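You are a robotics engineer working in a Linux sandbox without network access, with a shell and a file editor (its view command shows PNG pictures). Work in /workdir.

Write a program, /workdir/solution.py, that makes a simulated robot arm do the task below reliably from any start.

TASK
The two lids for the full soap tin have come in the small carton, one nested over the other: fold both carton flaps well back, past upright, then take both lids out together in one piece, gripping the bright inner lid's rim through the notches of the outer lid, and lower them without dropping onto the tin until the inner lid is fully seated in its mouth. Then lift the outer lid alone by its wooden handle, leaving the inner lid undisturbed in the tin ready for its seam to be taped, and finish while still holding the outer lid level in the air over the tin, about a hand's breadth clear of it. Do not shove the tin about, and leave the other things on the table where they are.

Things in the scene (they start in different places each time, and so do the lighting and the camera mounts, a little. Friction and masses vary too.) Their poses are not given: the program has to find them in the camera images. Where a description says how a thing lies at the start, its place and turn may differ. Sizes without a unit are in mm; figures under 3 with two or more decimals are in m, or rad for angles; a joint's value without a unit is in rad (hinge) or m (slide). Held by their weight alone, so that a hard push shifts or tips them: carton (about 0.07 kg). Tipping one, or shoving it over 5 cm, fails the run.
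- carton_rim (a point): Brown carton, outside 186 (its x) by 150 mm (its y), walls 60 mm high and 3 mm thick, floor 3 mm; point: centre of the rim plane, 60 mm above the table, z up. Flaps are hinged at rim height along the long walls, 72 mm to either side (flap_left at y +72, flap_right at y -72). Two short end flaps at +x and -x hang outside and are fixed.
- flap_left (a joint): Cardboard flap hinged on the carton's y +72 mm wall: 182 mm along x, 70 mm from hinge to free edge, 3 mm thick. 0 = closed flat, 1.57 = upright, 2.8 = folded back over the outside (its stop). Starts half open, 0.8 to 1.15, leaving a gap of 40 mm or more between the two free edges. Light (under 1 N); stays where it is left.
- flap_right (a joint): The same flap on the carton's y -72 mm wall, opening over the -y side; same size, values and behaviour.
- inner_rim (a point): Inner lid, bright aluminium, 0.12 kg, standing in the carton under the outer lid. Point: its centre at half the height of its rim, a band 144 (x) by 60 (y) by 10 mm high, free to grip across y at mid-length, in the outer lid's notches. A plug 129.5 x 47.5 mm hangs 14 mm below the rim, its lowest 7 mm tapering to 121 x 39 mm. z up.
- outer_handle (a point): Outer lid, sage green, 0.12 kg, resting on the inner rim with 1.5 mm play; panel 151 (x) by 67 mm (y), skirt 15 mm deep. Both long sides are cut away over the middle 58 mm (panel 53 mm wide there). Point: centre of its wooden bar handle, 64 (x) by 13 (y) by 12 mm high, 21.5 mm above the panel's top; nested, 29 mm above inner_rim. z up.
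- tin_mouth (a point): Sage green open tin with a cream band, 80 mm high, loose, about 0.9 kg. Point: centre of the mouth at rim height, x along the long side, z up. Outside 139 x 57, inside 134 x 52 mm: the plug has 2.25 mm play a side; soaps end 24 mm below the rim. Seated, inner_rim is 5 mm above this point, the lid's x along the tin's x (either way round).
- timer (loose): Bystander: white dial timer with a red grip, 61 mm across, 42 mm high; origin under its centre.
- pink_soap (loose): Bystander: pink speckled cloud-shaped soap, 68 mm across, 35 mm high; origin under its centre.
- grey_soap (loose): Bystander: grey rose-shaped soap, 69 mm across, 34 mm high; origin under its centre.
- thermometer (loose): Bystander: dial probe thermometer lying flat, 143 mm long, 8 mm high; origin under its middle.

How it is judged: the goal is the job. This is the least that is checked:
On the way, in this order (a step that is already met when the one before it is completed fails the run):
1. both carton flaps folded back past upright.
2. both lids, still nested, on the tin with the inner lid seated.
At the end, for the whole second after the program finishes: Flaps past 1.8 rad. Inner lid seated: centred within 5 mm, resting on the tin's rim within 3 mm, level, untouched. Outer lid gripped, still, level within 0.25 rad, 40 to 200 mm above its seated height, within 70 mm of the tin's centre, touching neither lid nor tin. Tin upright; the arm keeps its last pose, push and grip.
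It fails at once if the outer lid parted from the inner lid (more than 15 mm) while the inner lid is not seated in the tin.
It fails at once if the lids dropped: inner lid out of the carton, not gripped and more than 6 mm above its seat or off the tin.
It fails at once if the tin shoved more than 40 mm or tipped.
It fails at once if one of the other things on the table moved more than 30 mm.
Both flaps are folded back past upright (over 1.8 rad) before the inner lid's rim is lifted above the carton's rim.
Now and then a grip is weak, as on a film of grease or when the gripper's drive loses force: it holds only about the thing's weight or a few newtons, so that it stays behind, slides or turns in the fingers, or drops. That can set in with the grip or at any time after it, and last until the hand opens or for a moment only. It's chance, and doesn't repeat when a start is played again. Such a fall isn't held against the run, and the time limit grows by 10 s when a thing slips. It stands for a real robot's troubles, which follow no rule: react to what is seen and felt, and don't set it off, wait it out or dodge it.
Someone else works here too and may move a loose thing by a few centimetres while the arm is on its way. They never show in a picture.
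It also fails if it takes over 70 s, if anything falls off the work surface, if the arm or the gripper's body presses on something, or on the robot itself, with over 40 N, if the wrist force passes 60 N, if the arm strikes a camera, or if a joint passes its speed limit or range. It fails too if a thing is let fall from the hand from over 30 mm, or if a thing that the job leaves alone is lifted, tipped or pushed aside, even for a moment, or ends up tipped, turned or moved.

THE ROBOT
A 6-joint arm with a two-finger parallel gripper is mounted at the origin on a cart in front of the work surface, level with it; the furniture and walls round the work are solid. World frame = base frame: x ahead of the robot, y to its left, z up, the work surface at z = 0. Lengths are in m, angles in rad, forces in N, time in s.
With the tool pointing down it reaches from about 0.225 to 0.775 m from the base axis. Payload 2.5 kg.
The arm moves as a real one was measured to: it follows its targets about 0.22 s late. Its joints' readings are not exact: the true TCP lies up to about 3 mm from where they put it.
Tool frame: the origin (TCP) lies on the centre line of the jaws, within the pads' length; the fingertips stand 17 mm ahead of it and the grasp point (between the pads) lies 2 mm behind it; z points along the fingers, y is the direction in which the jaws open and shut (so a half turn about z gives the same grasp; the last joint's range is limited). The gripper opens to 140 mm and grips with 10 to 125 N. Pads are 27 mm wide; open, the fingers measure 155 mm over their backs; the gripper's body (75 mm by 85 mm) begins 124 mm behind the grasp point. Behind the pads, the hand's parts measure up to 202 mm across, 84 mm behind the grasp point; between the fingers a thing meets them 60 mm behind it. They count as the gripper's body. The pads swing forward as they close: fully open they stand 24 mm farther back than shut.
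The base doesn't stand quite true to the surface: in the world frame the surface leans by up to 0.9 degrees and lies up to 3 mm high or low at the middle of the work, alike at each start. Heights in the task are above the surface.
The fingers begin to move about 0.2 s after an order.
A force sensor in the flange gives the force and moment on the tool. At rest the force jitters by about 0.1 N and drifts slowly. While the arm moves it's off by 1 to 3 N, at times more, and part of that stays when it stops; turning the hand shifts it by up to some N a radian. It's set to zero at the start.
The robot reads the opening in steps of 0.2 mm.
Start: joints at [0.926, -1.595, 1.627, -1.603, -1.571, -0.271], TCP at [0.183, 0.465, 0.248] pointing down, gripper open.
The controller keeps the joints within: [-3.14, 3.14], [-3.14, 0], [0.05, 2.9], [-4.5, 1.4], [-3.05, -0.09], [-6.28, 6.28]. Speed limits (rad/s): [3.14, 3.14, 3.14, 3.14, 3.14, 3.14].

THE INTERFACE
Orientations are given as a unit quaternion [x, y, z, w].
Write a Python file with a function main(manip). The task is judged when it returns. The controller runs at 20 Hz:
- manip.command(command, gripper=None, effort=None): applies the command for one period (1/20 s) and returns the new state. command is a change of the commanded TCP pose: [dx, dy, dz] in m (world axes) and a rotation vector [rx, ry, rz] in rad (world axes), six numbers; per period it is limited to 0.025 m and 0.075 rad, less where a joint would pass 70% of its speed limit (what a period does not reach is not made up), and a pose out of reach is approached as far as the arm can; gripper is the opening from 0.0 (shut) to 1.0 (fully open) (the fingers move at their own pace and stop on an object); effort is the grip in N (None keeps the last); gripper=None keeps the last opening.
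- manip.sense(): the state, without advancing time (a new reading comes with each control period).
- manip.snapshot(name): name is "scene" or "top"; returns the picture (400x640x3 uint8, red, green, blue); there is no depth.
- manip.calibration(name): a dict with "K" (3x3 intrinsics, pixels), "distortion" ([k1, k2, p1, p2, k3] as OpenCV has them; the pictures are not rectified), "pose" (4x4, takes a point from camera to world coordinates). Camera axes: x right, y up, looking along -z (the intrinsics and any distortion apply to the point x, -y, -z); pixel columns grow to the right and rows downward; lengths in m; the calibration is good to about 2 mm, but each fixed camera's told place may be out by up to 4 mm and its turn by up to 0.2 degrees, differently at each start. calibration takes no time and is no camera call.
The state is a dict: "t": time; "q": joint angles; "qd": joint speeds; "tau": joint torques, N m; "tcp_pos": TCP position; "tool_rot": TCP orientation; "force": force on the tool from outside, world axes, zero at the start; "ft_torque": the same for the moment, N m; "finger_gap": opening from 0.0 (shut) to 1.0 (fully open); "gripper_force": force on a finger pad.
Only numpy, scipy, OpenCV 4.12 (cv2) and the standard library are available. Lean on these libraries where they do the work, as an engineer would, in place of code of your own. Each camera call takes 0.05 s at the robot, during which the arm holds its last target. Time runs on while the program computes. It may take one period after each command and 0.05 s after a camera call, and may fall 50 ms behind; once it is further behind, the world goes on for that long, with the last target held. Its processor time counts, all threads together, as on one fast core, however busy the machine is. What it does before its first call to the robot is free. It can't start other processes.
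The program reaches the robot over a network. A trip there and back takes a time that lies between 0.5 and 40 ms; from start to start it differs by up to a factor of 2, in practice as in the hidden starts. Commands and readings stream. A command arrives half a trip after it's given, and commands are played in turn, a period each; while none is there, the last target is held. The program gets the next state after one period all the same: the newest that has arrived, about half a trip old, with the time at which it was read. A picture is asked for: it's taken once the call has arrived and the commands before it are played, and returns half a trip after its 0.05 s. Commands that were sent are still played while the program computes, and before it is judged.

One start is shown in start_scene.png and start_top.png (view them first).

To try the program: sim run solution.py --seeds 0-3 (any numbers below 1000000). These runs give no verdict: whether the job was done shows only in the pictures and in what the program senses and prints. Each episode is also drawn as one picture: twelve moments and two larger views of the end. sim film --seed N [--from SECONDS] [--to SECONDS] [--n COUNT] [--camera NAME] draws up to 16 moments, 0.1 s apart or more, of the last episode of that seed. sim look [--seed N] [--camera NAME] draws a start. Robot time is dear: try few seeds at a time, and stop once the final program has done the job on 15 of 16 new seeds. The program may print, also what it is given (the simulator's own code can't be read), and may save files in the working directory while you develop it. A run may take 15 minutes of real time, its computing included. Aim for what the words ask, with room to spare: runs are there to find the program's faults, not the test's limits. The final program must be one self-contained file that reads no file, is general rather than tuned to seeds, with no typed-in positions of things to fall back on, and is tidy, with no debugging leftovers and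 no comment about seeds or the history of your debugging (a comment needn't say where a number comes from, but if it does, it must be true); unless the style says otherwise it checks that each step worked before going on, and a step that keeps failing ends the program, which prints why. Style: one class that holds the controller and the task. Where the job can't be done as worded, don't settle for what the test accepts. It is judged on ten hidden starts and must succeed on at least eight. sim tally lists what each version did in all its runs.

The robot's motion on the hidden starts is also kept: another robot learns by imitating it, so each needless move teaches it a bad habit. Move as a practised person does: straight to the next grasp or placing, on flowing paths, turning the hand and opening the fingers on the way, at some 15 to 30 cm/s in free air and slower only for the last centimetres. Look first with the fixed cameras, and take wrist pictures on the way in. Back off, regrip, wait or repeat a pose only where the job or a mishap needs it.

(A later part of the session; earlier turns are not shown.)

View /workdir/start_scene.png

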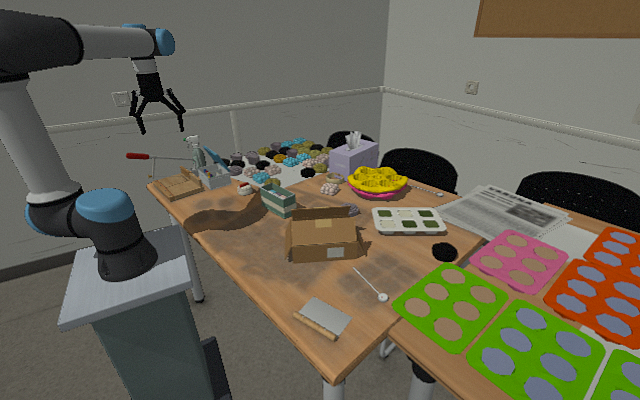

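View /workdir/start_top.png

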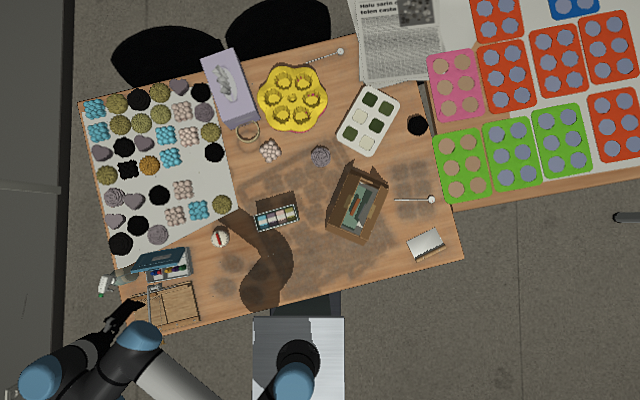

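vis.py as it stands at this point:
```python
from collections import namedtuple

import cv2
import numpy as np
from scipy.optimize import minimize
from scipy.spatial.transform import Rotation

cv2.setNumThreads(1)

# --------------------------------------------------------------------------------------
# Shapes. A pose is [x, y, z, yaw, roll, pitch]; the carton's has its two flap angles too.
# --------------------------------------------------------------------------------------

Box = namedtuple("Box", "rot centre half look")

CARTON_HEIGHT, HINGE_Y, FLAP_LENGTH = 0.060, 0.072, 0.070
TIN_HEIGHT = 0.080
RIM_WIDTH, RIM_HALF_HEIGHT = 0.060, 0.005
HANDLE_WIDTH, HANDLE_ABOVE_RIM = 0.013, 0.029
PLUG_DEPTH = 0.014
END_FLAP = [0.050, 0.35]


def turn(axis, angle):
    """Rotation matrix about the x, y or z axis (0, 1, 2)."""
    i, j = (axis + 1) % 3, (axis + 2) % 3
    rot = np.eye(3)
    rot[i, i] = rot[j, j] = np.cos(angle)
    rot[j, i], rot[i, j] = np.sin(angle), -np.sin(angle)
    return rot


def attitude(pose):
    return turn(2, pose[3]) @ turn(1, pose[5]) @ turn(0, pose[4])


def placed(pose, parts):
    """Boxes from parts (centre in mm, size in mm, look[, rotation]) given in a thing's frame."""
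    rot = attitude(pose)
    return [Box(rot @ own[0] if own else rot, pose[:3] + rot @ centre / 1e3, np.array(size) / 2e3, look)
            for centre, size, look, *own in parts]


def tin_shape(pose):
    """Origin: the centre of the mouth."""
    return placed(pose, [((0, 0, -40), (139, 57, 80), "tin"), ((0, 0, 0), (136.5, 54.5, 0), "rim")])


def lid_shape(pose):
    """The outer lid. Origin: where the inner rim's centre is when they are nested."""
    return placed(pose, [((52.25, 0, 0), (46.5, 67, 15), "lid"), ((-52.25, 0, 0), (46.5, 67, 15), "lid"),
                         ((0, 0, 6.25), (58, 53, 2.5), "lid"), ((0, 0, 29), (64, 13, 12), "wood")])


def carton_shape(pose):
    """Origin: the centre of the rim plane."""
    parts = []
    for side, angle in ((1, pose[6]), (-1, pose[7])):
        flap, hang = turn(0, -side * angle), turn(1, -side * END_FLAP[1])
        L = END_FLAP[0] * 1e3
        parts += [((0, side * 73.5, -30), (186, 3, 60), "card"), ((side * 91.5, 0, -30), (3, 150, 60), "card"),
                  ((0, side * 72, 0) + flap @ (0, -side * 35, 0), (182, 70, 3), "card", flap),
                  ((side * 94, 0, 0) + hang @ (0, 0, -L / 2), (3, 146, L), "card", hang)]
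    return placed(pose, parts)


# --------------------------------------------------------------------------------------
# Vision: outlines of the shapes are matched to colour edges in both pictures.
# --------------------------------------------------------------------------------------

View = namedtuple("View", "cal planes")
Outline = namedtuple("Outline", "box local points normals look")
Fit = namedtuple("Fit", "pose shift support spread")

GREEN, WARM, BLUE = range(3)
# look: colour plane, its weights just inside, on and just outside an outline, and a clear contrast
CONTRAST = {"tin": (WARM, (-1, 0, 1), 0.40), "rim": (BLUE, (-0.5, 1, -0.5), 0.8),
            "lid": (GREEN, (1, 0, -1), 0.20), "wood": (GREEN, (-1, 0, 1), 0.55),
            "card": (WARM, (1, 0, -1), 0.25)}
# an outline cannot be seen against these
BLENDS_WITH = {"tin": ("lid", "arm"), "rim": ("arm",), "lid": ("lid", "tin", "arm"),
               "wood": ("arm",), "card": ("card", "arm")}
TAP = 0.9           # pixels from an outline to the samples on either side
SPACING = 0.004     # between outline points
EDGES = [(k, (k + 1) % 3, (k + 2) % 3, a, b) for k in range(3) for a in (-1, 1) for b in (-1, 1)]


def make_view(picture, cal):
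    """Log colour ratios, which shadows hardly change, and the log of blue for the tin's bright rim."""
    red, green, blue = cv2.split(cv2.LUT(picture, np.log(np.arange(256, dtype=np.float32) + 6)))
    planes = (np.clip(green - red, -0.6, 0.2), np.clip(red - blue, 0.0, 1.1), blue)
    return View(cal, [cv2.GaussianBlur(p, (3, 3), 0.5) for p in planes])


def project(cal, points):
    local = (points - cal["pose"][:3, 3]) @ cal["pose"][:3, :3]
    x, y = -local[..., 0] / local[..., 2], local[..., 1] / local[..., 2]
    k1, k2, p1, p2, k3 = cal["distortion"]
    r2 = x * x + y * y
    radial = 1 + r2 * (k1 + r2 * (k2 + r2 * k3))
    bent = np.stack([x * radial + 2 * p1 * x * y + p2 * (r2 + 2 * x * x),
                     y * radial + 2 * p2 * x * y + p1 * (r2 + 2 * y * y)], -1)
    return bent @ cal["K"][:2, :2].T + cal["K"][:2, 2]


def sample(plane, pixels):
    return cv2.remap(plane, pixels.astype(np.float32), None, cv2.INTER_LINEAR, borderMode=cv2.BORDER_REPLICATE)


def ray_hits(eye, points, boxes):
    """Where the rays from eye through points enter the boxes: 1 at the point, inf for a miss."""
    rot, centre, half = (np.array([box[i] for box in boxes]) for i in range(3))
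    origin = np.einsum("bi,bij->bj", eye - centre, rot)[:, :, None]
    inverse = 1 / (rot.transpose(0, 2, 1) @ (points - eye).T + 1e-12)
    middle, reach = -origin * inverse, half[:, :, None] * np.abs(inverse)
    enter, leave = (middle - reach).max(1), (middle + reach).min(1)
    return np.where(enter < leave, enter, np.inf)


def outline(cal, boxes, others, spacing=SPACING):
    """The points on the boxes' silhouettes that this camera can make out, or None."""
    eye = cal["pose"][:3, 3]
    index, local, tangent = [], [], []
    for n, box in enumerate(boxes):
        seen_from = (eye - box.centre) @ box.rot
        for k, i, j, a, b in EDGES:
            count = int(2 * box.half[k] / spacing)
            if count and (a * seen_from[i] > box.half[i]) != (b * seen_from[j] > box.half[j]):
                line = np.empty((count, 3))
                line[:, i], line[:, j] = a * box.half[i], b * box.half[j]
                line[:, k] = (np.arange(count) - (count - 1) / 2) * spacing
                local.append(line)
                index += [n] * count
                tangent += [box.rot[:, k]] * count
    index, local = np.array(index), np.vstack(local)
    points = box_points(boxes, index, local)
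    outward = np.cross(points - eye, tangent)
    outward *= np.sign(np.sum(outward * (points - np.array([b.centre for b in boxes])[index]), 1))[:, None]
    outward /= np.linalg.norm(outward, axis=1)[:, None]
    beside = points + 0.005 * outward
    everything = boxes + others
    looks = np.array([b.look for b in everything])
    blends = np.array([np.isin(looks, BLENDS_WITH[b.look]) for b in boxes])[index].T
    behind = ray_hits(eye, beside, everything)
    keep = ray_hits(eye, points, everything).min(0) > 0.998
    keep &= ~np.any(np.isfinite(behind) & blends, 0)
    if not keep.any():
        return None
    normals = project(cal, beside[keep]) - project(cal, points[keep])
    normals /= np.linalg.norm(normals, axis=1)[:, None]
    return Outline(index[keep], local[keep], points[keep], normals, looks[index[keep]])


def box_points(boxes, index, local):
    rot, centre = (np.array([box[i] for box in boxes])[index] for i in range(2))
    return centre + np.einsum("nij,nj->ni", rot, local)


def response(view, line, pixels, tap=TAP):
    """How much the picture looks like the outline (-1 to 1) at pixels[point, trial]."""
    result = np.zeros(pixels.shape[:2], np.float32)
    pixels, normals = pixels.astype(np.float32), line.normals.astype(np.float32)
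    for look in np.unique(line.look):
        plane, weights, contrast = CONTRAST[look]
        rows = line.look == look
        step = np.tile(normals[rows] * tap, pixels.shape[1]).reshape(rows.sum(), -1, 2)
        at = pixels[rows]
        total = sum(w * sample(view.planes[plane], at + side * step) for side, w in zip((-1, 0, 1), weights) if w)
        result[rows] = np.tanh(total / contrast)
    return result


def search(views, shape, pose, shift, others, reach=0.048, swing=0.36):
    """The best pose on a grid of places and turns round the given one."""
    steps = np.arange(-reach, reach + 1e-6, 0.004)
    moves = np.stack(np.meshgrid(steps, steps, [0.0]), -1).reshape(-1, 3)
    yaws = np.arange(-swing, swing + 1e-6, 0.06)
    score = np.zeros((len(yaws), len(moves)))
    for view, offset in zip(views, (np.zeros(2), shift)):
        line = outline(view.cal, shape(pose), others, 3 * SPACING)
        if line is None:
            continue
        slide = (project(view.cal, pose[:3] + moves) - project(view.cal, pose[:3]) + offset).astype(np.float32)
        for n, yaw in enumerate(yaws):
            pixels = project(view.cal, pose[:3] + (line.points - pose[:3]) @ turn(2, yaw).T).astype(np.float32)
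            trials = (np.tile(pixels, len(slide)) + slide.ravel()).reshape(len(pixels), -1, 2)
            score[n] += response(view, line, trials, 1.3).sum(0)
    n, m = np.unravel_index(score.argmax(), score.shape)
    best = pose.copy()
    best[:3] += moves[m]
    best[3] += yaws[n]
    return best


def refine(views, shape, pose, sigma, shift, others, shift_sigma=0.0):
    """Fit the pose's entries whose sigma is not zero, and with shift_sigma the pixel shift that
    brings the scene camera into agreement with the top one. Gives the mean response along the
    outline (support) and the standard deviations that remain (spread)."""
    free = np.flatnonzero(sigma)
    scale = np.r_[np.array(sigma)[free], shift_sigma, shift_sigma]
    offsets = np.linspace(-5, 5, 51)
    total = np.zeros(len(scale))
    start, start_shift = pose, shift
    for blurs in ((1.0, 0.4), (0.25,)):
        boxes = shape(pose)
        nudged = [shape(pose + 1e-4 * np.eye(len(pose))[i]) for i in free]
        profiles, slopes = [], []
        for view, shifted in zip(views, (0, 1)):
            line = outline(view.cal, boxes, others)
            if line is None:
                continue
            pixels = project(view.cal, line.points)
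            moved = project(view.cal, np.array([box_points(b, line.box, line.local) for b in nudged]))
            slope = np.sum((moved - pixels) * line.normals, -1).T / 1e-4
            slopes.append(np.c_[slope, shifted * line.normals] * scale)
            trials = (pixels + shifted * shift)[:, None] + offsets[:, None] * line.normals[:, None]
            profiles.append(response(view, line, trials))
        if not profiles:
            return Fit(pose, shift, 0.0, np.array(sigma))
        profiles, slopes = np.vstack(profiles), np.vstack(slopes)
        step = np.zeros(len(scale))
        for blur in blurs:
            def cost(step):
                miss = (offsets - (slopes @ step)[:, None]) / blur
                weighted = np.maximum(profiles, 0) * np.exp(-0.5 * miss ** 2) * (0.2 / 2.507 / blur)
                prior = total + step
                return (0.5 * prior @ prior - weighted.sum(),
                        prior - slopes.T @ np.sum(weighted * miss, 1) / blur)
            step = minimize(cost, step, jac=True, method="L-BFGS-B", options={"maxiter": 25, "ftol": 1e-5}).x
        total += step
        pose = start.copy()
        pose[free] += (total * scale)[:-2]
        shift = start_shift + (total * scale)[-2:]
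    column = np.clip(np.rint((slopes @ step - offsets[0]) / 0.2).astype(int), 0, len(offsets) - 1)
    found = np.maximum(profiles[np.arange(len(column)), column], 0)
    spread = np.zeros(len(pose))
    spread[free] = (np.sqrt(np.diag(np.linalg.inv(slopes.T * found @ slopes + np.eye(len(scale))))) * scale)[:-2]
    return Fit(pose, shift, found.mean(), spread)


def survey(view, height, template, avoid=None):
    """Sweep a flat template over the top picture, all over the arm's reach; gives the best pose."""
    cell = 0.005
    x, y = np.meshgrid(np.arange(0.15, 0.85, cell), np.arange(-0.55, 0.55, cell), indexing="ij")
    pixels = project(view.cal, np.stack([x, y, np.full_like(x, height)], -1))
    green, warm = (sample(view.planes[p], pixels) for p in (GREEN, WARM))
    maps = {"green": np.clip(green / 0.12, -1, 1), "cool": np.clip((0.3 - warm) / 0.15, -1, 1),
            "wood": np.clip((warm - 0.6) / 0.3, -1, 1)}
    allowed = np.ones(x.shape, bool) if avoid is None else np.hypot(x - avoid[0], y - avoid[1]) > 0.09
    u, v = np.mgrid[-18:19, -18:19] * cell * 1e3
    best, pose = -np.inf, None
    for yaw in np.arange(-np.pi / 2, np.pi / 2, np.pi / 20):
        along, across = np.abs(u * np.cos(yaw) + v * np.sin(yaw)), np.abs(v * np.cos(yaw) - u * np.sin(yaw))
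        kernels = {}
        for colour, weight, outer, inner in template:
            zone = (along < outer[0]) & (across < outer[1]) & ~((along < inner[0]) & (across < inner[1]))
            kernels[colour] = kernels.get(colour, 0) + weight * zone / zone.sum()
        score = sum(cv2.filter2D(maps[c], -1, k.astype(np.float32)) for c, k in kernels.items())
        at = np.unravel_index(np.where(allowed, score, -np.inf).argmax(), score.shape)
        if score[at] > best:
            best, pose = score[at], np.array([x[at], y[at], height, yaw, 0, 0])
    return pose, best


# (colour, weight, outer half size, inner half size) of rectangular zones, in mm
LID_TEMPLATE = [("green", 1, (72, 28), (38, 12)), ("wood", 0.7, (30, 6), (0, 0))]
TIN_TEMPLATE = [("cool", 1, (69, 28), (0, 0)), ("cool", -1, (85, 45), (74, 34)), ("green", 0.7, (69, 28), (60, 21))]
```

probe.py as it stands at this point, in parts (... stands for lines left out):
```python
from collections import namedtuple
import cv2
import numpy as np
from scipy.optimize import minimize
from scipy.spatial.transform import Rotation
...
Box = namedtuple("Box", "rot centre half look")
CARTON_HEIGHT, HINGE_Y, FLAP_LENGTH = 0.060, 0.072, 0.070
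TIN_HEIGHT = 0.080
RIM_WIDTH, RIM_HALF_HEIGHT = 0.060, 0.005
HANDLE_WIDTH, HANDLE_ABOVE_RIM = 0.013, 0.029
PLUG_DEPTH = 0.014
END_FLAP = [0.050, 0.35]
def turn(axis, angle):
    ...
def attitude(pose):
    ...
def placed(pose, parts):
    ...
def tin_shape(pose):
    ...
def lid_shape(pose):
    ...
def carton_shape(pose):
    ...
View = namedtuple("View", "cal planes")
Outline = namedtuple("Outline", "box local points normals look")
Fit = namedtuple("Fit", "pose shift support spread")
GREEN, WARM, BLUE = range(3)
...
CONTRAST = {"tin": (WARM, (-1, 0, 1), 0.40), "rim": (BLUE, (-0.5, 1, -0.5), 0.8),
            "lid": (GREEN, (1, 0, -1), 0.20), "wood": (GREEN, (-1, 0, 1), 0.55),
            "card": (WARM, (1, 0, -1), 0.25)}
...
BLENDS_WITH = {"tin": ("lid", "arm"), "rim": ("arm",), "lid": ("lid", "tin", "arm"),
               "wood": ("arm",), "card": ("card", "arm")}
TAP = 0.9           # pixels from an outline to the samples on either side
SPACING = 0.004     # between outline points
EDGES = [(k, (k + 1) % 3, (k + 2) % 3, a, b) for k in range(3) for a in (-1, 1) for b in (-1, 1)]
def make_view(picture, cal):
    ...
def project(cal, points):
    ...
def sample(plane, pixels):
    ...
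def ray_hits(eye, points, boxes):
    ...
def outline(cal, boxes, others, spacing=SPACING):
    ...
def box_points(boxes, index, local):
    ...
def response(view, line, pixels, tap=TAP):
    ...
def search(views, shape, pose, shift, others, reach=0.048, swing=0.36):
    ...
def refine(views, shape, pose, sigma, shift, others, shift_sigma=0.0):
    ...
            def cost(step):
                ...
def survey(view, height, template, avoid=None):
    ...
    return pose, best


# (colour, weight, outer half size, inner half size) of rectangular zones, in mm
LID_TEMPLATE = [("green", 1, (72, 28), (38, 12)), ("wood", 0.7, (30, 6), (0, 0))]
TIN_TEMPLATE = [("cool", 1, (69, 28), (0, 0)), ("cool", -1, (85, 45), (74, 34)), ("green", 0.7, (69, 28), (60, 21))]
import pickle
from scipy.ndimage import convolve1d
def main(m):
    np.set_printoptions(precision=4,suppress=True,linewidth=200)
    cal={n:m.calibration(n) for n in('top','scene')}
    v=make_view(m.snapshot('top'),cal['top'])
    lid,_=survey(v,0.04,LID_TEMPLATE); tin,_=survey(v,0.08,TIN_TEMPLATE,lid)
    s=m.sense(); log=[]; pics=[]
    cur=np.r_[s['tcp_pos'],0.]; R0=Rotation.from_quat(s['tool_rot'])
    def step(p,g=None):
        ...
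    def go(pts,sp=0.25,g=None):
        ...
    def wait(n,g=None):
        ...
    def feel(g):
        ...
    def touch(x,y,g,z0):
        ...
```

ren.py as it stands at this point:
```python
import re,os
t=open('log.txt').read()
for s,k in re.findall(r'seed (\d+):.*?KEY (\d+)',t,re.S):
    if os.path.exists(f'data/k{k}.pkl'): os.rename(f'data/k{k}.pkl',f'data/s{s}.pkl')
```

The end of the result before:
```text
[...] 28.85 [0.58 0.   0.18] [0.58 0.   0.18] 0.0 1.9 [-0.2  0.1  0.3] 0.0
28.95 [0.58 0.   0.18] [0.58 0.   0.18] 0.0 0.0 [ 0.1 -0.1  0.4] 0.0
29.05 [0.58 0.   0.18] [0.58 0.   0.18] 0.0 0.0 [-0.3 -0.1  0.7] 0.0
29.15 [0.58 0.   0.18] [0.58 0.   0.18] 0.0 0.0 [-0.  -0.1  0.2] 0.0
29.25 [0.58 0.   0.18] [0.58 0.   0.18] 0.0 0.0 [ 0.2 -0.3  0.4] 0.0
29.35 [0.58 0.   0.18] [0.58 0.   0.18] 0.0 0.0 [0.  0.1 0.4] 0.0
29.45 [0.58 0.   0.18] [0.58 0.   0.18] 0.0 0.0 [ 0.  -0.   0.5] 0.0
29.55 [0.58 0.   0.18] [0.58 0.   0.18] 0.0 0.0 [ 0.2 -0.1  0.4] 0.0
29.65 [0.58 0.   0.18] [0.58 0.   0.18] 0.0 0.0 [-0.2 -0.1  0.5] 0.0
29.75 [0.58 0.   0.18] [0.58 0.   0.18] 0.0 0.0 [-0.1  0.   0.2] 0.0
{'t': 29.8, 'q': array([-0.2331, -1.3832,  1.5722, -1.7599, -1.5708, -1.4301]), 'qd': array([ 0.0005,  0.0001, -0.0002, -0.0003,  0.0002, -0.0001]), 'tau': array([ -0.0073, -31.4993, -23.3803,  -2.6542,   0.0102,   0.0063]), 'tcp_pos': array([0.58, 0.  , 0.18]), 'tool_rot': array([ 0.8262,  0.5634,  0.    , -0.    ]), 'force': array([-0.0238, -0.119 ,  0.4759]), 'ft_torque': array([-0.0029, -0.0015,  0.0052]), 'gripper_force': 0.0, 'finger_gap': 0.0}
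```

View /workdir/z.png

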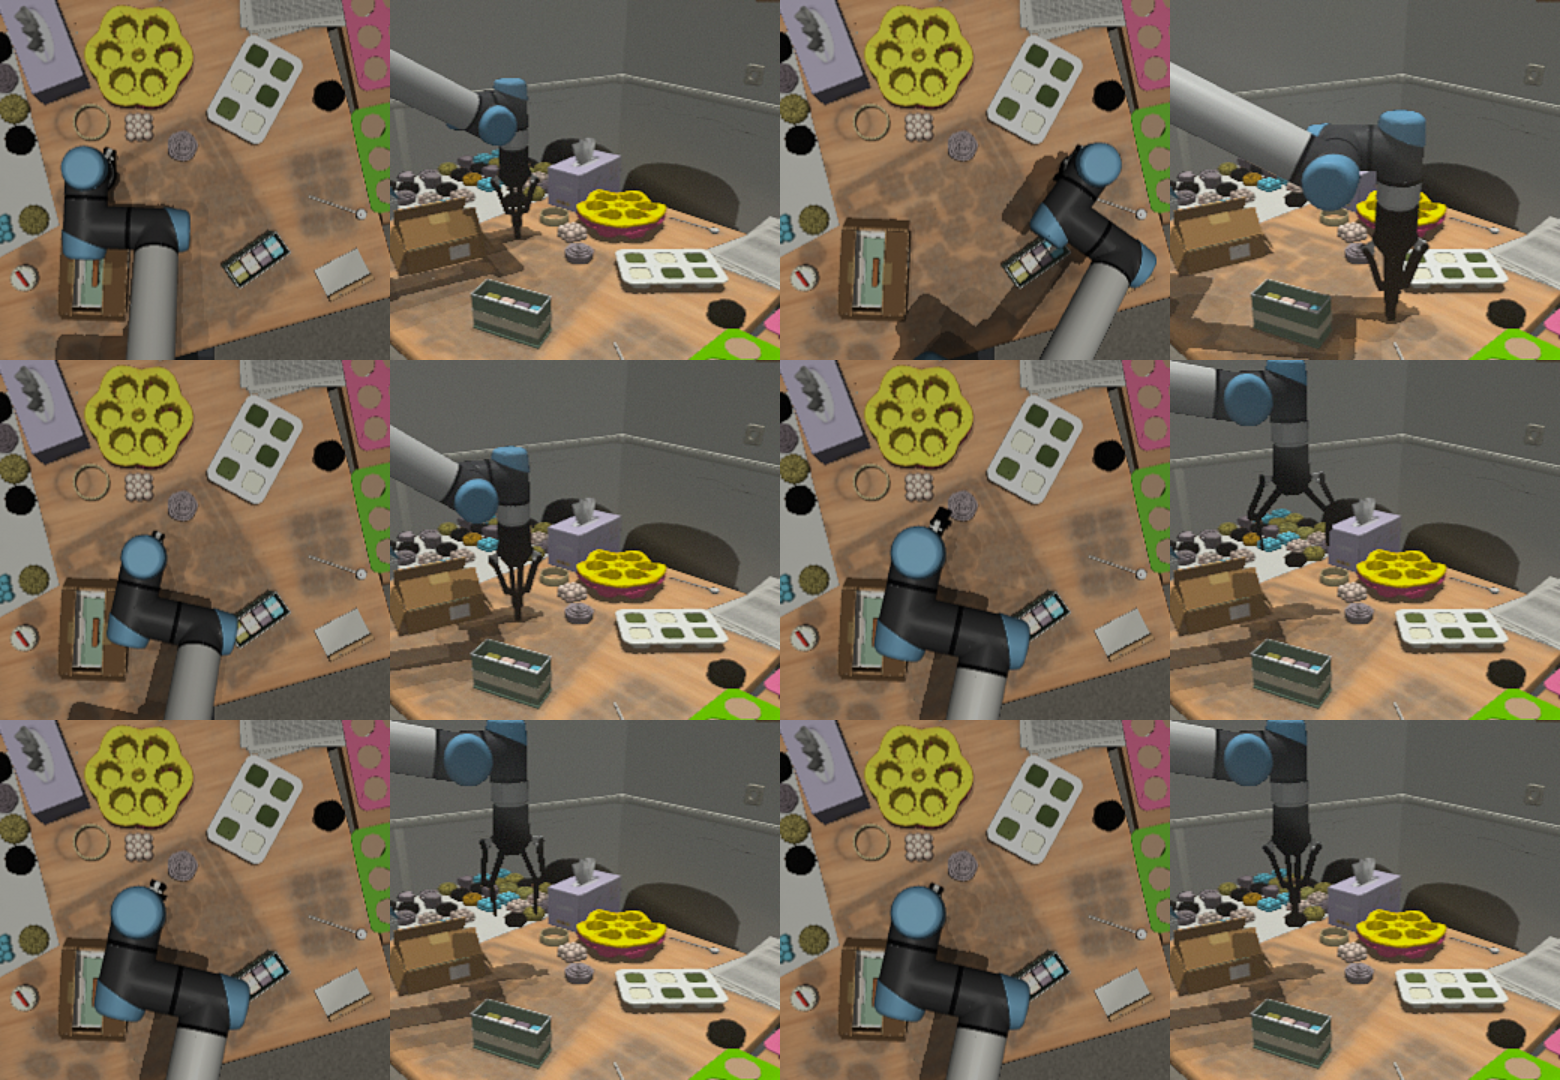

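```bash
cd /workdir; python3 - <<'E'
t=open('vis.py').read()
t=t.replace("END_FLAP = [0.050, 0.35]\n","").replace("END_FLAP[1]","0.35").replace("        L = END_FLAP[0] * 1e3\n","").replace("-L / 2","-25").replace("146, L)","146, 50)")
t=t.replace("from scipy.optimize","from scipy.ndimage import convolve1d\nfrom scipy.optimize")
t=t.replace('''def carton_shape''','''def inner_shape(pose):
    """The inner lid. Origin: the centre of its rim."""
    return placed(pose, [((0, 0, 0), (144, 60, 10), "metal"), ((0, 0, -12), (129.5, 47.5, 14), "metal")])


def carton_shape''')
t=t.replace('''

# --------------------------------------------------------------------------------------
# Vision''','''

def tips_ahead(gap):
    """How far the fingertips stand ahead of the TCP: the pads swing on links of 0.1 m."""
    return 0.017 - 0.1 + np.sqrt(0.1 ** 2 - (gap / 2 - 0.0055) ** 2)


def arm_shape(state):
    """Rough boxes round the hand, wrist and forearm, to know what they hide."""
    def link(start, end, width):
        length = np.linalg.norm(end - start)
        along = (end - start) / length
        side = np.cross(along, (0.01, 0.02, 1))
        side /= np.linalg.norm(side)
        return Box(np.c_[along, side, np.cross(along, side)], (start + end) / 2,
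                   np.array([length + width, width, width]) / 2, "arm")

    q, gap = state["q"], state["finger_gap"] * MAX_OPENING
    tool = Rotation.from_quat(state["tool_rot"]).as_matrix()
    tips = tips_ahead(gap)
    hand = [((0, 0, -0.22), (0.04, 0.043, 0.16)), ((0, 0, tips - 0.115), (0.018, 0.066 + gap / 4, 0.05))]
    hand += [((0, side * (gap / 2 + 0.005), tips - 0.035), (0.014, 0.006, 0.035)) for side in (1, -1)]
    ahead, left, up = turn(2, q[0]).T
    elbow = 0.1625 * up + 0.425 * (np.cos(q[1]) * ahead - np.sin(q[1]) * up)
    wrist = elbow + 0.392 * (np.cos(q[1] + q[2]) * ahead - np.sin(q[1] + q[2]) * up)
    return ([Box(tool, state["tcp_pos"] + tool @ centre, np.array(half), "arm") for centre, half in hand]
            + [link(elbow, wrist, 0.085), link(wrist - 0.015 * left, wrist + 0.133 * left, 0.085),
               link(wrist + 0.133 * left - 0.015 * ahead, state["tcp_pos"] - 0.327 * tool[:, 2], 0.08)])


# --------------------------------------------------------------------------------------
# Vision''')
t=t.replace("PLUG_DEPTH = 0.014\n","PLUG_DEPTH = 0.014\nMAX_OPENING = 0.140\n")
t=t.replace('''"card": (WARM, (1, 0, -1), 0.25)}''','''"card": (WARM, (1, 0, -1), 0.25), "metal": (WARM, (-1, 0, 1), 0.40)}''')
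t=t.replace('''{"tin": ("lid", "arm"), "rim": ("arm",), "lid": ("lid", "tin", "arm"),
               "wood": ("arm",), "card": ("card", "arm")}''','''{"tin": ("lid", "metal", "arm"), "rim": ("lid", "metal", "arm"), "lid": ("lid", "tin", "arm"),
               "wood": ("arm",), "card": ("card", "arm"), "metal": ("metal", "lid", "tin", "arm")}''')
t=t.replace('''        line = outline(view.cal, shape(pose), others, 3 * SPACING)
        if line is None:
            continue
''','''        boxes = shape(pose)
        confusing = BLENDS_WITH[boxes[0].look]
        line = outline(view.cal, boxes, [b for b in others if b.look not in confusing], 3 * SPACING)
        if line is None:
            continue
        clear = np.ones_like(view.planes[0])
        for box in (b for b in others if b.look in confusing):
            corners = project(view.cal, box.centre + (CORNERS * (box.half + 0.002)) @ box.rot.T) + offset
            cv2.fillConvexPoly(clear, cv2.convexHull(np.rint(corners).astype(np.int32)), 0.0)
''').replace("score[n] += response(view, line, trials, 1.3).sum(0)","score[n] += np.sum(response(view, line, trials, 1.3) * sample(clear, trials), 0)")
t=t.replace("EDGES = [","CORNERS = np.array([(x, y, z) for x in (-1, 1) for y in (-1, 1) for z in (-1, 1)])\nEDGES = [")
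t=t.replace('''def survey(''','''def evidence(views, boxes, shift, others):
    """The summed response along the boxes' outline, allowing a pixel of error, and its point count."""
    total, count = 0.0, 0
    for view, offset in zip(views, (np.zeros(2), shift)):
        line = outline(view.cal, boxes, others)
        if line is not None:
            across = np.array([-0.8, 0, 0.8])[:, None] * line.normals[:, None]
            total += response(view, line, (project(view.cal, line.points) + offset)[:, None] + across).max(1).sum()
            count += len(line.points)
    return total, count


def survey(''')
open('vis.py','w').write(t)
E
cat > task.py <<'E'


# --------------------------------------------------------------------------------------
# The controller and the task
# --------------------------------------------------------------------------------------

# A waypoint of the fingertips' centre. gap None keeps the fingers as they are.
Via = namedtuple("Via", "tips rot speed gap", defaults=[None])

UP = np.array([0.0, 0.0, 1.0])
PERIOD = 0.05
FREE_SPEED, TURN_SPEED, FINGER_SPEED = 0.27, 1.25, 0.18
RIM_IN_CARTON = 0.022       # height of the inner rim's centre: floor, plug and half the rim
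TIPS_BELOW_RIM = 0.005      # the tips end level with the rim's lower edge, to stay off the tin
RIM_EFFORT, HANDLE_EFFORT = 18.0, 25.0
RIM_SQUEEZE = 0.0555        # never shut far enough to catch the outer lid's 53 mm panel alone
FOLDED, FOLDED_ENOUGH = 2.5, 2.05
TRIES = 4


class TaskFailed(Exception):
    pass


def wrap(angle):
    """The smallest turn with the same effect on a thing that looks alike after a half turn."""
    return (angle + np.pi / 2) % np.pi - np.pi / 2


class LidTask:
    def __init__(self, manip):
        self.manip = manip
        self.cals = {name: manip.calibration(name) for name in ("top", "scene")}
        self.state = manip.sense()
        # what the arm and the fingers were last told
        self.pos = np.array(self.state["tcp_pos"])
        self.rot = Rotation.from_quat(self.state["tool_rot"])
        self.opening, self.effort = self.gap, RIM_EFFORT
        # what was last seen
        self.views = self.arm = self.carton = self.tin = self.lids = None
        self.carton_shift = self.tin_shift = np.zeros(2)

    def run(self):
        self.find_things()
        self.fold_flaps()
        self.put_lids_on_tin()
        self.lift_outer_lid()

    def say(self, text):
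        print(f"{self.state['t']:5.1f} s: {text}")

    # ---- motion ----

    @property
    def gap(self):
        return self.state["finger_gap"] * MAX_OPENING

    @property
    def tips(self):
        """Where the fingertips are."""
        return self.state["tcp_pos"] + Rotation.from_quat(self.state["tool_rot"]).apply(UP) * tips_ahead(self.gap)

    def step(self, pos=None, rot=None):
        """One control period towards the given TCP pose."""
        pos, rot = self.pos if pos is None else pos, self.rot if rot is None else rot
        change = np.r_[pos - self.pos, (rot * self.rot.inv()).as_rotvec()]
        self.state = self.manip.command(change, self.opening / MAX_OPENING, self.effort)
        self.pos, self.rot = pos, rot

    def wait(self, done, timeout):
        for _ in range(round(timeout / PERIOD)):
            if done():
                return True
            self.step()
        return done()

    def settle(self, tolerance):
        self.wait(lambda: np.linalg.norm(self.state["tcp_pos"] - self.pos) < tolerance, 1.0)

    def move(self, vias, stop=None, blend=0.35):
        """Flow through the waypoints, rounding corners over blend seconds. False if stop() cut it short."""
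        start = self.rot
        knots, times = [np.r_[self.pos, 0, 0, 0, self.opening]], [0.0]
        for via in vias:
            tcp = via.tips - via.rot.apply(UP) * tips_ahead(self.gap if via.gap is None else via.gap)
            knots.append(np.r_[tcp, (via.rot * start.inv()).as_rotvec(), knots[-1][6] if via.gap is None else via.gap])
            leg = knots[-1] - knots[-2]
            times.append(times[-1] + max(np.linalg.norm(leg[:3]) / via.speed, np.linalg.norm(leg[3:6]) / TURN_SPEED,
                                         abs(leg[6]) / FINGER_SPEED, 1e-3))
        half = int(blend / PERIOD / 2)
        ticks = np.arange(1 - half, np.ceil(times[-1] / PERIOD) + half + 1) * PERIOD
        path = np.column_stack([np.interp(ticks, times, column) for column in np.transpose(knots)])
        window = np.hanning(2 * half + 3)[1:-1]
        for point in convolve1d(path, window / window.sum(), axis=0, mode="nearest"):
            self.opening = point[6]
            self.step(point[:3], Rotation.from_rotvec(point[3:6]) * start)
            if stop and stop():
                return False
        return True

    def give_way(self):
        """The arm lags its target: take that lead back, so that it does not press on."""
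        self.step(self.pos + np.clip(self.state["tcp_pos"] - self.pos, -0.014, 0.014))

    def hand_for(self, pose):
        """The nearer of the two hand orientations that reach down on a thing, jaws across its y."""
        down = Rotation.from_matrix(attitude(pose) @ turn(0, np.pi))
        return min((down, down * Rotation.from_rotvec(np.pi * UP)), key=lambda r: (r * self.rot.inv()).magnitude())

    def grip(self, width, squeeze, effort):
        self.opening, self.effort = squeeze, effort
        self.wait(lambda: self.state["gripper_force"] > 0.6 * effort or self.gap < squeeze + 0.001, 1.0)
        return self.holds(width)

    def holds(self, width):
        return abs(self.gap - width) < 0.003 and self.state["gripper_force"] > 0.3

    # ---- seeing ----

    def look(self):
        pictures = {name: self.manip.snapshot(name) for name in self.cals}
        self.state = self.manip.sense()
        self.views = [make_view(pictures[name], cal) for name, cal in self.cals.items()]
        self.arm = arm_shape(self.state)

    def track(self, name, shape, pose, sigma, shift, others):
        """Follow a thing that may have been moved by some centimetres since it was last seen."""
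        coarse = search(self.views, shape, pose, shift, others)
        moved = np.linalg.norm(coarse[:2] - pose[:2]) > 0.007 or abs(coarse[3] - pose[3]) > 0.07
        fit = refine(self.views, shape, pose, sigma, shift, others)
        if moved:
            rival = refine(self.views, shape, coarse, 3 * np.array(sigma), shift, others)
            if rival.support > fit.support + 0.05:
                self.say(f"the {name} has moved by {1e3 * np.linalg.norm(rival.pose[:2] - pose[:2]):.0f} mm")
                fit = rival
        return fit

    def find_things(self):
        self.look()
        top, level = self.views[:1], [0.005, 0.005, 0, 0.05, 0, 0]
        lids, _ = survey(top[0], RIM_IN_CARTON + 0.018, LID_TEMPLATE)
        tin, _ = survey(top[0], TIN_HEIGHT, TIN_TEMPLATE, lids)
        carton = np.r_[lids[:2], CARTON_HEIGHT, lids[3:], 1.0, 1.0]
        carton = search(self.views, carton_shape, carton, np.zeros(2), tin_shape(tin), 0.028, 0.24)
        carton = refine(self.views, carton_shape, carton, level + [0.15, 0.15], np.zeros(2), tin_shape(tin), 1.5)
        walls = carton_shape(carton.pose)
        tin = refine(self.views, tin_shape, search(top, tin_shape, tin, None, walls, 0.012, 0.12),
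                     level, carton.shift, walls, 1.0)
        lids[2] = RIM_IN_CARTON
        lids = refine(self.views, lid_shape, search(top, lid_shape, lids, None, walls, 0.016, 0.18),
                      level, carton.shift, walls)
        for name, fit in (("carton", carton), ("tin", tin), ("lids", lids)):
            if fit.support < 0.25:
                raise TaskFailed(f"the {name} cannot be found")
        self.carton, self.tin, self.lids = carton.pose, tin.pose, lids.pose
        self.carton_shift, self.tin_shift = carton.shift, tin.shift

    def see_carton(self):
        """Update the carton, its flaps and the lids in it."""
        self.look()
        before, others = self.carton, self.arm + tin_shape(self.tin)
        fit = self.track("carton", carton_shape, before, [0.003, 0.003, 0, 0.03, 0, 0, 0.15, 0.15],
                         self.carton_shift, others)
        if fit.support < 0.2:
            raise TaskFailed("the carton is lost from sight")
        self.carton = fit.pose
        turned = self.carton[3] - before[3]
        self.lids[:3] = self.carton[:3] + turn(2, turned) @ (self.lids[:3] - before[:3])
        self.lids[3] += turned
        for flap in (0, 1):
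            self.carton[6 + flap] = self.flap_angle(flap, others)

    def flap_angle(self, flap, others):
        """The flap's fitted angle if the pictures bear it out, else the angle they support most."""
        def seen_at(angle):
            pose = self.carton.copy()
            pose[6 + flap] = angle
            boxes = carton_shape(pose)
            return evidence(self.views, [boxes.pop(2 + 4 * flap)], self.carton_shift, boxes + others)

        total, count = seen_at(self.carton[6 + flap])
        if total > 0.4 * count:
            return self.carton[6 + flap]
        return max(np.r_[self.carton[6 + flap], np.arange(0.4, 2.81, 0.1)], key=lambda angle: seen_at(angle)[0])

    # ---- the flaps ----

    def over_gap(self, height):
        """The point midway between the flaps' free edges."""
        edges = HINGE_Y - FLAP_LENGTH * np.cos(np.minimum(self.carton[6:], np.pi / 2))
        return self.carton[:3] + attitude(self.carton) @ (0, (edges[0] - edges[1]) / 2, height)

    def fold_flaps(self):
        """Dip the shut fingers between the flaps, spread them, and wipe each flap back."""
        shut, above = 0.004, FLAP_LENGTH + 0.02
        for _ in range(TRIES):
            self.move([Via(self.over_gap(above), self.hand_for(self.carton), FREE_SPEED, shut)], blend=0.5)
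            self.see_carton()
            hand, rim, across = self.hand_for(self.carton), self.carton[:3], attitude(self.carton)[:, 1]
            dip = FLAP_LENGTH * np.sin(min(*self.carton[6:], 1.0)) - 0.018
            wipe = 0.030 * across * (np.sign((self.lids[:3] - rim) @ across) or 1)
            self.move([Via(self.over_gap(above - 0.005), hand, 0.12), Via(self.over_gap(dip), hand, 0.14, shut),
                       Via(rim + 0.036 * UP, hand, 0.12, MAX_OPENING),
                       Via(rim - wipe + 0.027 * UP, hand, 0.10, MAX_OPENING),
                       Via(rim - wipe + 0.025 * UP, hand, 0.02, MAX_OPENING),
                       Via(rim + wipe + 0.027 * UP, hand, 0.15, MAX_OPENING),
                       Via(rim + wipe + 0.025 * UP, hand, 0.02, MAX_OPENING),
                       Via(np.r_[self.lids[:2], CARTON_HEIGHT + 0.02], self.hand_for(self.lids), 0.15, 0.084)])
            self.carton[6:] = FOLDED
            self.see_carton()
            self.say(f"flaps at {self.carton[6]:.2f} and {self.carton[7]:.2f} rad")
            if min(self.carton[6:]) > FOLDED_ENOUGH:
                return
        raise TaskFailed("the flaps will not stay folded back")

    # ---- both lids onto the tin ----

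    def put_lids_on_tin(self):
        self.lids = self.track("lids", lid_shape, self.lids, [0.002, 0.002, 0, 0.02, 0, 0], self.carton_shift,
                               self.arm + carton_shape(self.carton)).pose
        if not (self.pick_lids() and self.carry_lids() and self.seat_lids()):
            raise TaskFailed("slip")

    def pick_lids(self):
        hand, axis = self.hand_for(self.lids), attitude(self.lids)[:, 2]
        # the tips swing forward as the fingers close on the rim
        tips = self.lids[:3] + (tips_ahead(RIM_WIDTH) - tips_ahead(0.084) - TIPS_BELOW_RIM) * axis
        self.move([Via(tips + 0.05 * axis, hand, 0.15, 0.084), Via(tips + 0.015 * axis, hand, 0.14, 0.084),
                   Via(tips, hand, 0.06, 0.084)])
        self.settle(0.004)
        return self.grip(RIM_WIDTH, RIM_SQUEEZE, RIM_EFFORT)

    def carry_lids(self):
        seat = self.tin[:3] + (RIM_HALF_HEIGHT - TIPS_BELOW_RIM) * UP
        start = self.tips
        return self.move([Via(start + 0.01 * UP, self.rot, 0.06), Via(np.r_[start[:2], 0.135], self.rot, 0.2),
                          Via(seat + 0.05 * UP, self.hand_for(self.tin), FREE_SPEED)],
                         stop=lambda: not self.holds(RIM_WIDTH), blend=0.5)

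    def seat_lids(self):
        self.settle(0.002)
        self.look()
        hand = Rotation.from_quat(self.state["tool_rot"]).as_matrix()
        tips = self.tips
        lids = np.r_[tips + TIPS_BELOW_RIM * UP, np.arctan2(hand[1, 0], hand[0, 0]), 0, 0]
        around = self.arm + carton_shape(self.carton)
        tin = self.track("tin", tin_shape, self.tin, [0.0015, 0.0015, 0, 0.015, 0, 0], self.tin_shift,
                         around + lid_shape(lids) + inner_shape(lids))
        self.tin = tin.pose
        fit = refine(self.views, lid_shape, lids, [0.005, 0.005, 0.001, 0.01, 0, 0.03], self.tin_shift,
                     around + tin_shape(self.tin))
        print("held", (fit.pose - lids).round(4), fit.support, fit.spread.round(4), tin.support, tin.spread.round(4))
        seat = self.tin[:3] + (RIM_HALF_HEIGHT - TIPS_BELOW_RIM) * UP + (lids - fit.pose)[:3] * (1, 1, 0)
        hand = self.hand_for(self.tin)
        calm = self.state["force"]
        if not self.move([Via(seat + 0.035 * UP, hand, 0.1), Via(seat + (PLUG_DEPTH + 0.002) * UP, hand, 0.08)],
                         stop=lambda: not self.holds(RIM_WIDTH), blend=0.25):
            return False
        for _ in range(100):
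            force = self.state["force"] - calm
            left = self.tips[2] - seat[2]
            sideways = np.r_[force[:2], 0]
            push = np.linalg.norm(sideways)
            slide = sideways / push * min(0.0001 * (push - 1.5), 0.0005) if push > 1.5 else 0.0
            if not self.holds(RIM_WIDTH):
                return False
            if force[2] > 3.0:
                self.give_way()
                if left < 0.004:
                    print("seated", left, force)
                    return True
                if push < 1.5:
                    raise TaskFailed(f"blocked {left}")
                self.step(self.pos + slide)
            else:
                lead = self.pos[2] - tips_ahead(self.gap) - seat[2]
                self.step(self.pos + slide - PERIOD * (0.02 if lead > 0.002 else 0.006) * UP)
        raise TaskFailed("no seat")

    # ---- the outer lid off again ----

    def lift_outer_lid(self):
        rim = self.tips + TIPS_BELOW_RIM * UP
        self.opening = 0.074
        self.wait(lambda: self.gap > RIM_WIDTH + 0.002, 1.0)
        tips = rim + (HANDLE_ABOVE_RIM - 0.012) * UP
        self.move([Via(tips, self.rot, 0.1, 0.074), Via(tips, self.rot, 0.1, 0.03)], blend=0.25)
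        if not self.grip(HANDLE_WIDTH, 0.0, HANDLE_EFFORT):
            raise TaskFailed("handle")
        self.move([Via(tips + 0.015 * UP, self.rot, 0.05), Via(tips + 0.105 * UP, self.rot, 0.17)])
        self.settle(0.002)
        self.look()
        self.say(f"done {self.holds(HANDLE_WIDTH)}")


def main(manip):
    task = LidTask(manip)
    try:
        task.run()
    except TaskFailed as reason:
        task.say(f"stopping: {reason}")
E
cat > devtail.py <<'E'


_main = main
def main(manip):
    import pickle
    rec = []
    class P:
        def command(s, c, g=None, e=None):
            r = manip.command(c, g, e); rec.append(('c', np.array(c), g, e, r)); return r
        def sense(s):
            r = manip.sense(); rec.append(('s', r)); return r
        def snapshot(s, n):
            r = manip.snapshot(n); rec.append(('p', n, r)); return r
        def calibration(s, n):
            r = manip.calibration(n); rec.append(('k', n, r)); return r
    try:
        _main(P())
    finally:
        k = "%05d" % (abs(manip.calibration("top")["pose"][0, 3]) * 1e6 % 1e5)
        pickle.dump(rec, open(f"data/k{k}.pkl", "wb")); print("KEY", k)
E
cat > go.sh <<'E'
cat vis.py task.py > solution.py; cat solution.py devtail.py > dev.py
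sim run dev.py --seeds $1 > log.txt; grep -v -e drawn -e KEY log.txt; cat log.txt >> all_logs.txt
python3 - <<'P'
import re,os
for blk in re.split(r'\n(?=seed )',open('log.txt').read()):
    m=re.match(r'seed (\d+):.*?KEY (\d+)',blk,re.S)
    if m and os.path.exists(f'data/k{m[2]}.pkl'): os.rename(f'data/k{m[2]}.pkl',f'data/r{m[1]}.pkl')
P
grep drawn log.txt | head -2
E
bash go.sh 0-1
```

```text
seed 0: stopped at 4.63 s: the force at the wrist passed 60 N (4.63 s, 0.23 s of it while the program computed)
  peaks (forces smoothed over 0.04 s; joint_speed as a share of its limit): {'wrist_N': 62.76, 'joint_speed': 0.24}
seed 1: stopped at 4.21 s: the force at the wrist passed 60 N (4.21 s, 0.26 s of it while the program computed)
  peaks (forces smoothed over 0.04 s; joint_speed as a share of its limit): {'wrist_N': 61.35, 'joint_speed': 0.18}
2 run
seed 0 drawn, picture: /workdir/pics/film_25_0.png
seed 1 drawn, picture: /workdir/pics/film_25_1.png
```

View /workdir/pics/film_25_0.png

```bash
cd /workdir; ls data; cat > tr.py <<'E'
import pickle,sys,numpy as np
from vis import *
np.set_printoptions(precision=1,suppress=True,linewidth=200)
rec=pickle.load(open(f'data/r{sys.argv[1]}.pkl','rb')); a,b=float(sys.argv[2]),float(sys.argv[3]); k=int(sys.argv[4]) if len(sys.argv)>4 else 1
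t=0
for i,r in enumerate(rec):
    if r[0]=='c':
        s=r[4]; t=s['t']
        if a<=t<=b and i%k==0: print('%.2f'%t,r[1][:3]*1e3,s['tcp_pos']*1e3,'tip %.1f'%(1e3*(s['tcp_pos'][2]-tips_ahead(s['finger_gap']*.14))),'g %.1f/%.1f'%(r[2]*140,s['finger_gap']*140),'gf %.1f'%s['gripper_force'],s['force'],(s['ft_torque']*100))
    elif r[0]=='p' and a<=t<=b: print('pic',r[1])
E
python3 tr.py 0 2 5
```

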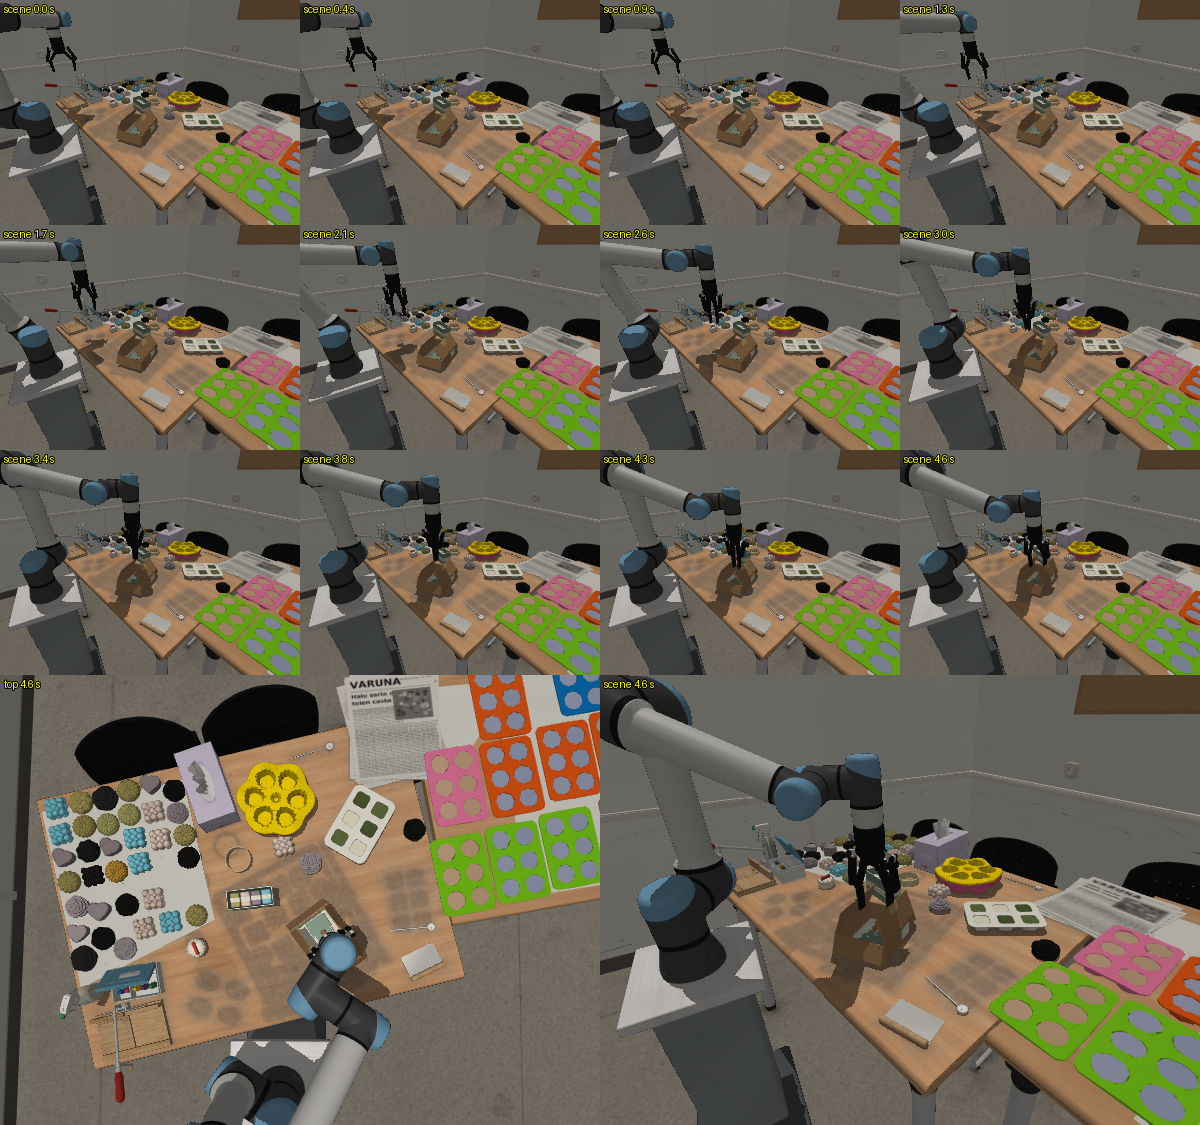

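```text
p07317.pkl
p09849.pkl
p37019.pkl
s0.pkl
s1.pkl
s10.pkl
s11.pkl
s12.pkl
s13.pkl
s14.pkl
s15.pkl
s2.pkl
s3.pkl
s4.pkl
s5.pkl
s6.pkl
s7.pkl
s8.pkl
s9.pkl
Traceback (most recent call last):
  File "/workdir/tr.py", line 4, in <module>
    rec=pickle.load(open(f'data/r{sys.argv[1]}.pkl','rb')); a,b=float(sys.argv[2]),float(sys.argv[3]); k=int(sys.argv[4]) if len(sys.argv)>4 else 1
                    ~~~~^^^^^^^^^^^^^^^^^^^^^^^^^^^^^^^^^
FileNotFoundError: [Errno 2] No such file or directory: 'data/r0.pkl'
```

```bash
cd /workdir; sim film --seed 0 --from 3.8 --to 4.63 --n 9 --camera scene; python3 - <<'E'
import pickle,cv2,numpy as np
d=pickle.load(open('data/p07317.pkl','rb'))
from vis import *
o=[]
for s,t,sc in d['pics'][-3:]:
    u=project(d['cal']['scene'],s['tcp_pos']).astype(int); print(s['tcp_pos'],s['finger_gap'],u)
    im=cv2.resize(sc[u[1]-85:u[1]+20,u[0]-52:u[0]+52,::-1],None,fx=5,fy=5,interpolation=cv2.INTER_CUBIC)
    o.append((255*(im/255.)**.6).astype(np.uint8))
cv2.imwrite('z.png',np.hstack(o))
E
ls -t pics | head -1
```

View /workdir/z.png

```text
picture: /workdir/pics/part_0_0.png
[ 0.35999547 -0.2999956   0.17999578] 0.9997499999999999 [283 225]
[ 0.35999547 -0.2999956   0.17999578] 0.6000714285714285 [283 225]
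[ 0.3599922  -0.29999777  0.17999578] 0.0 [283 225]
part_0_0.png
```

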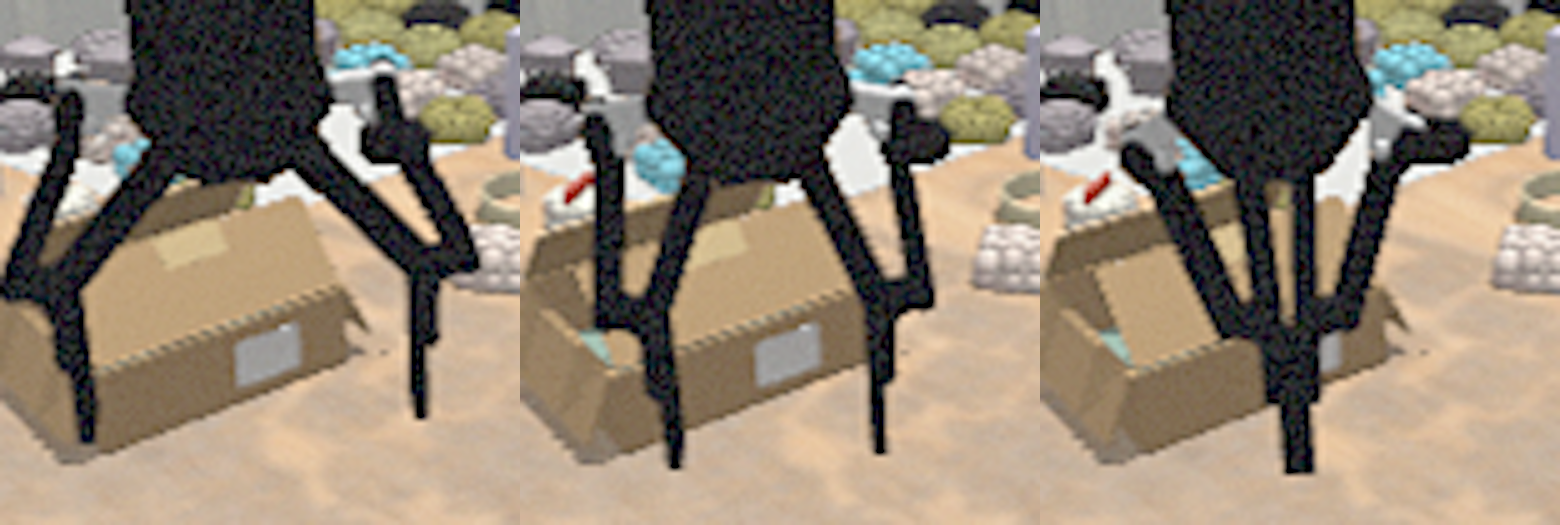

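View /workdir/pics/part_0_0.png

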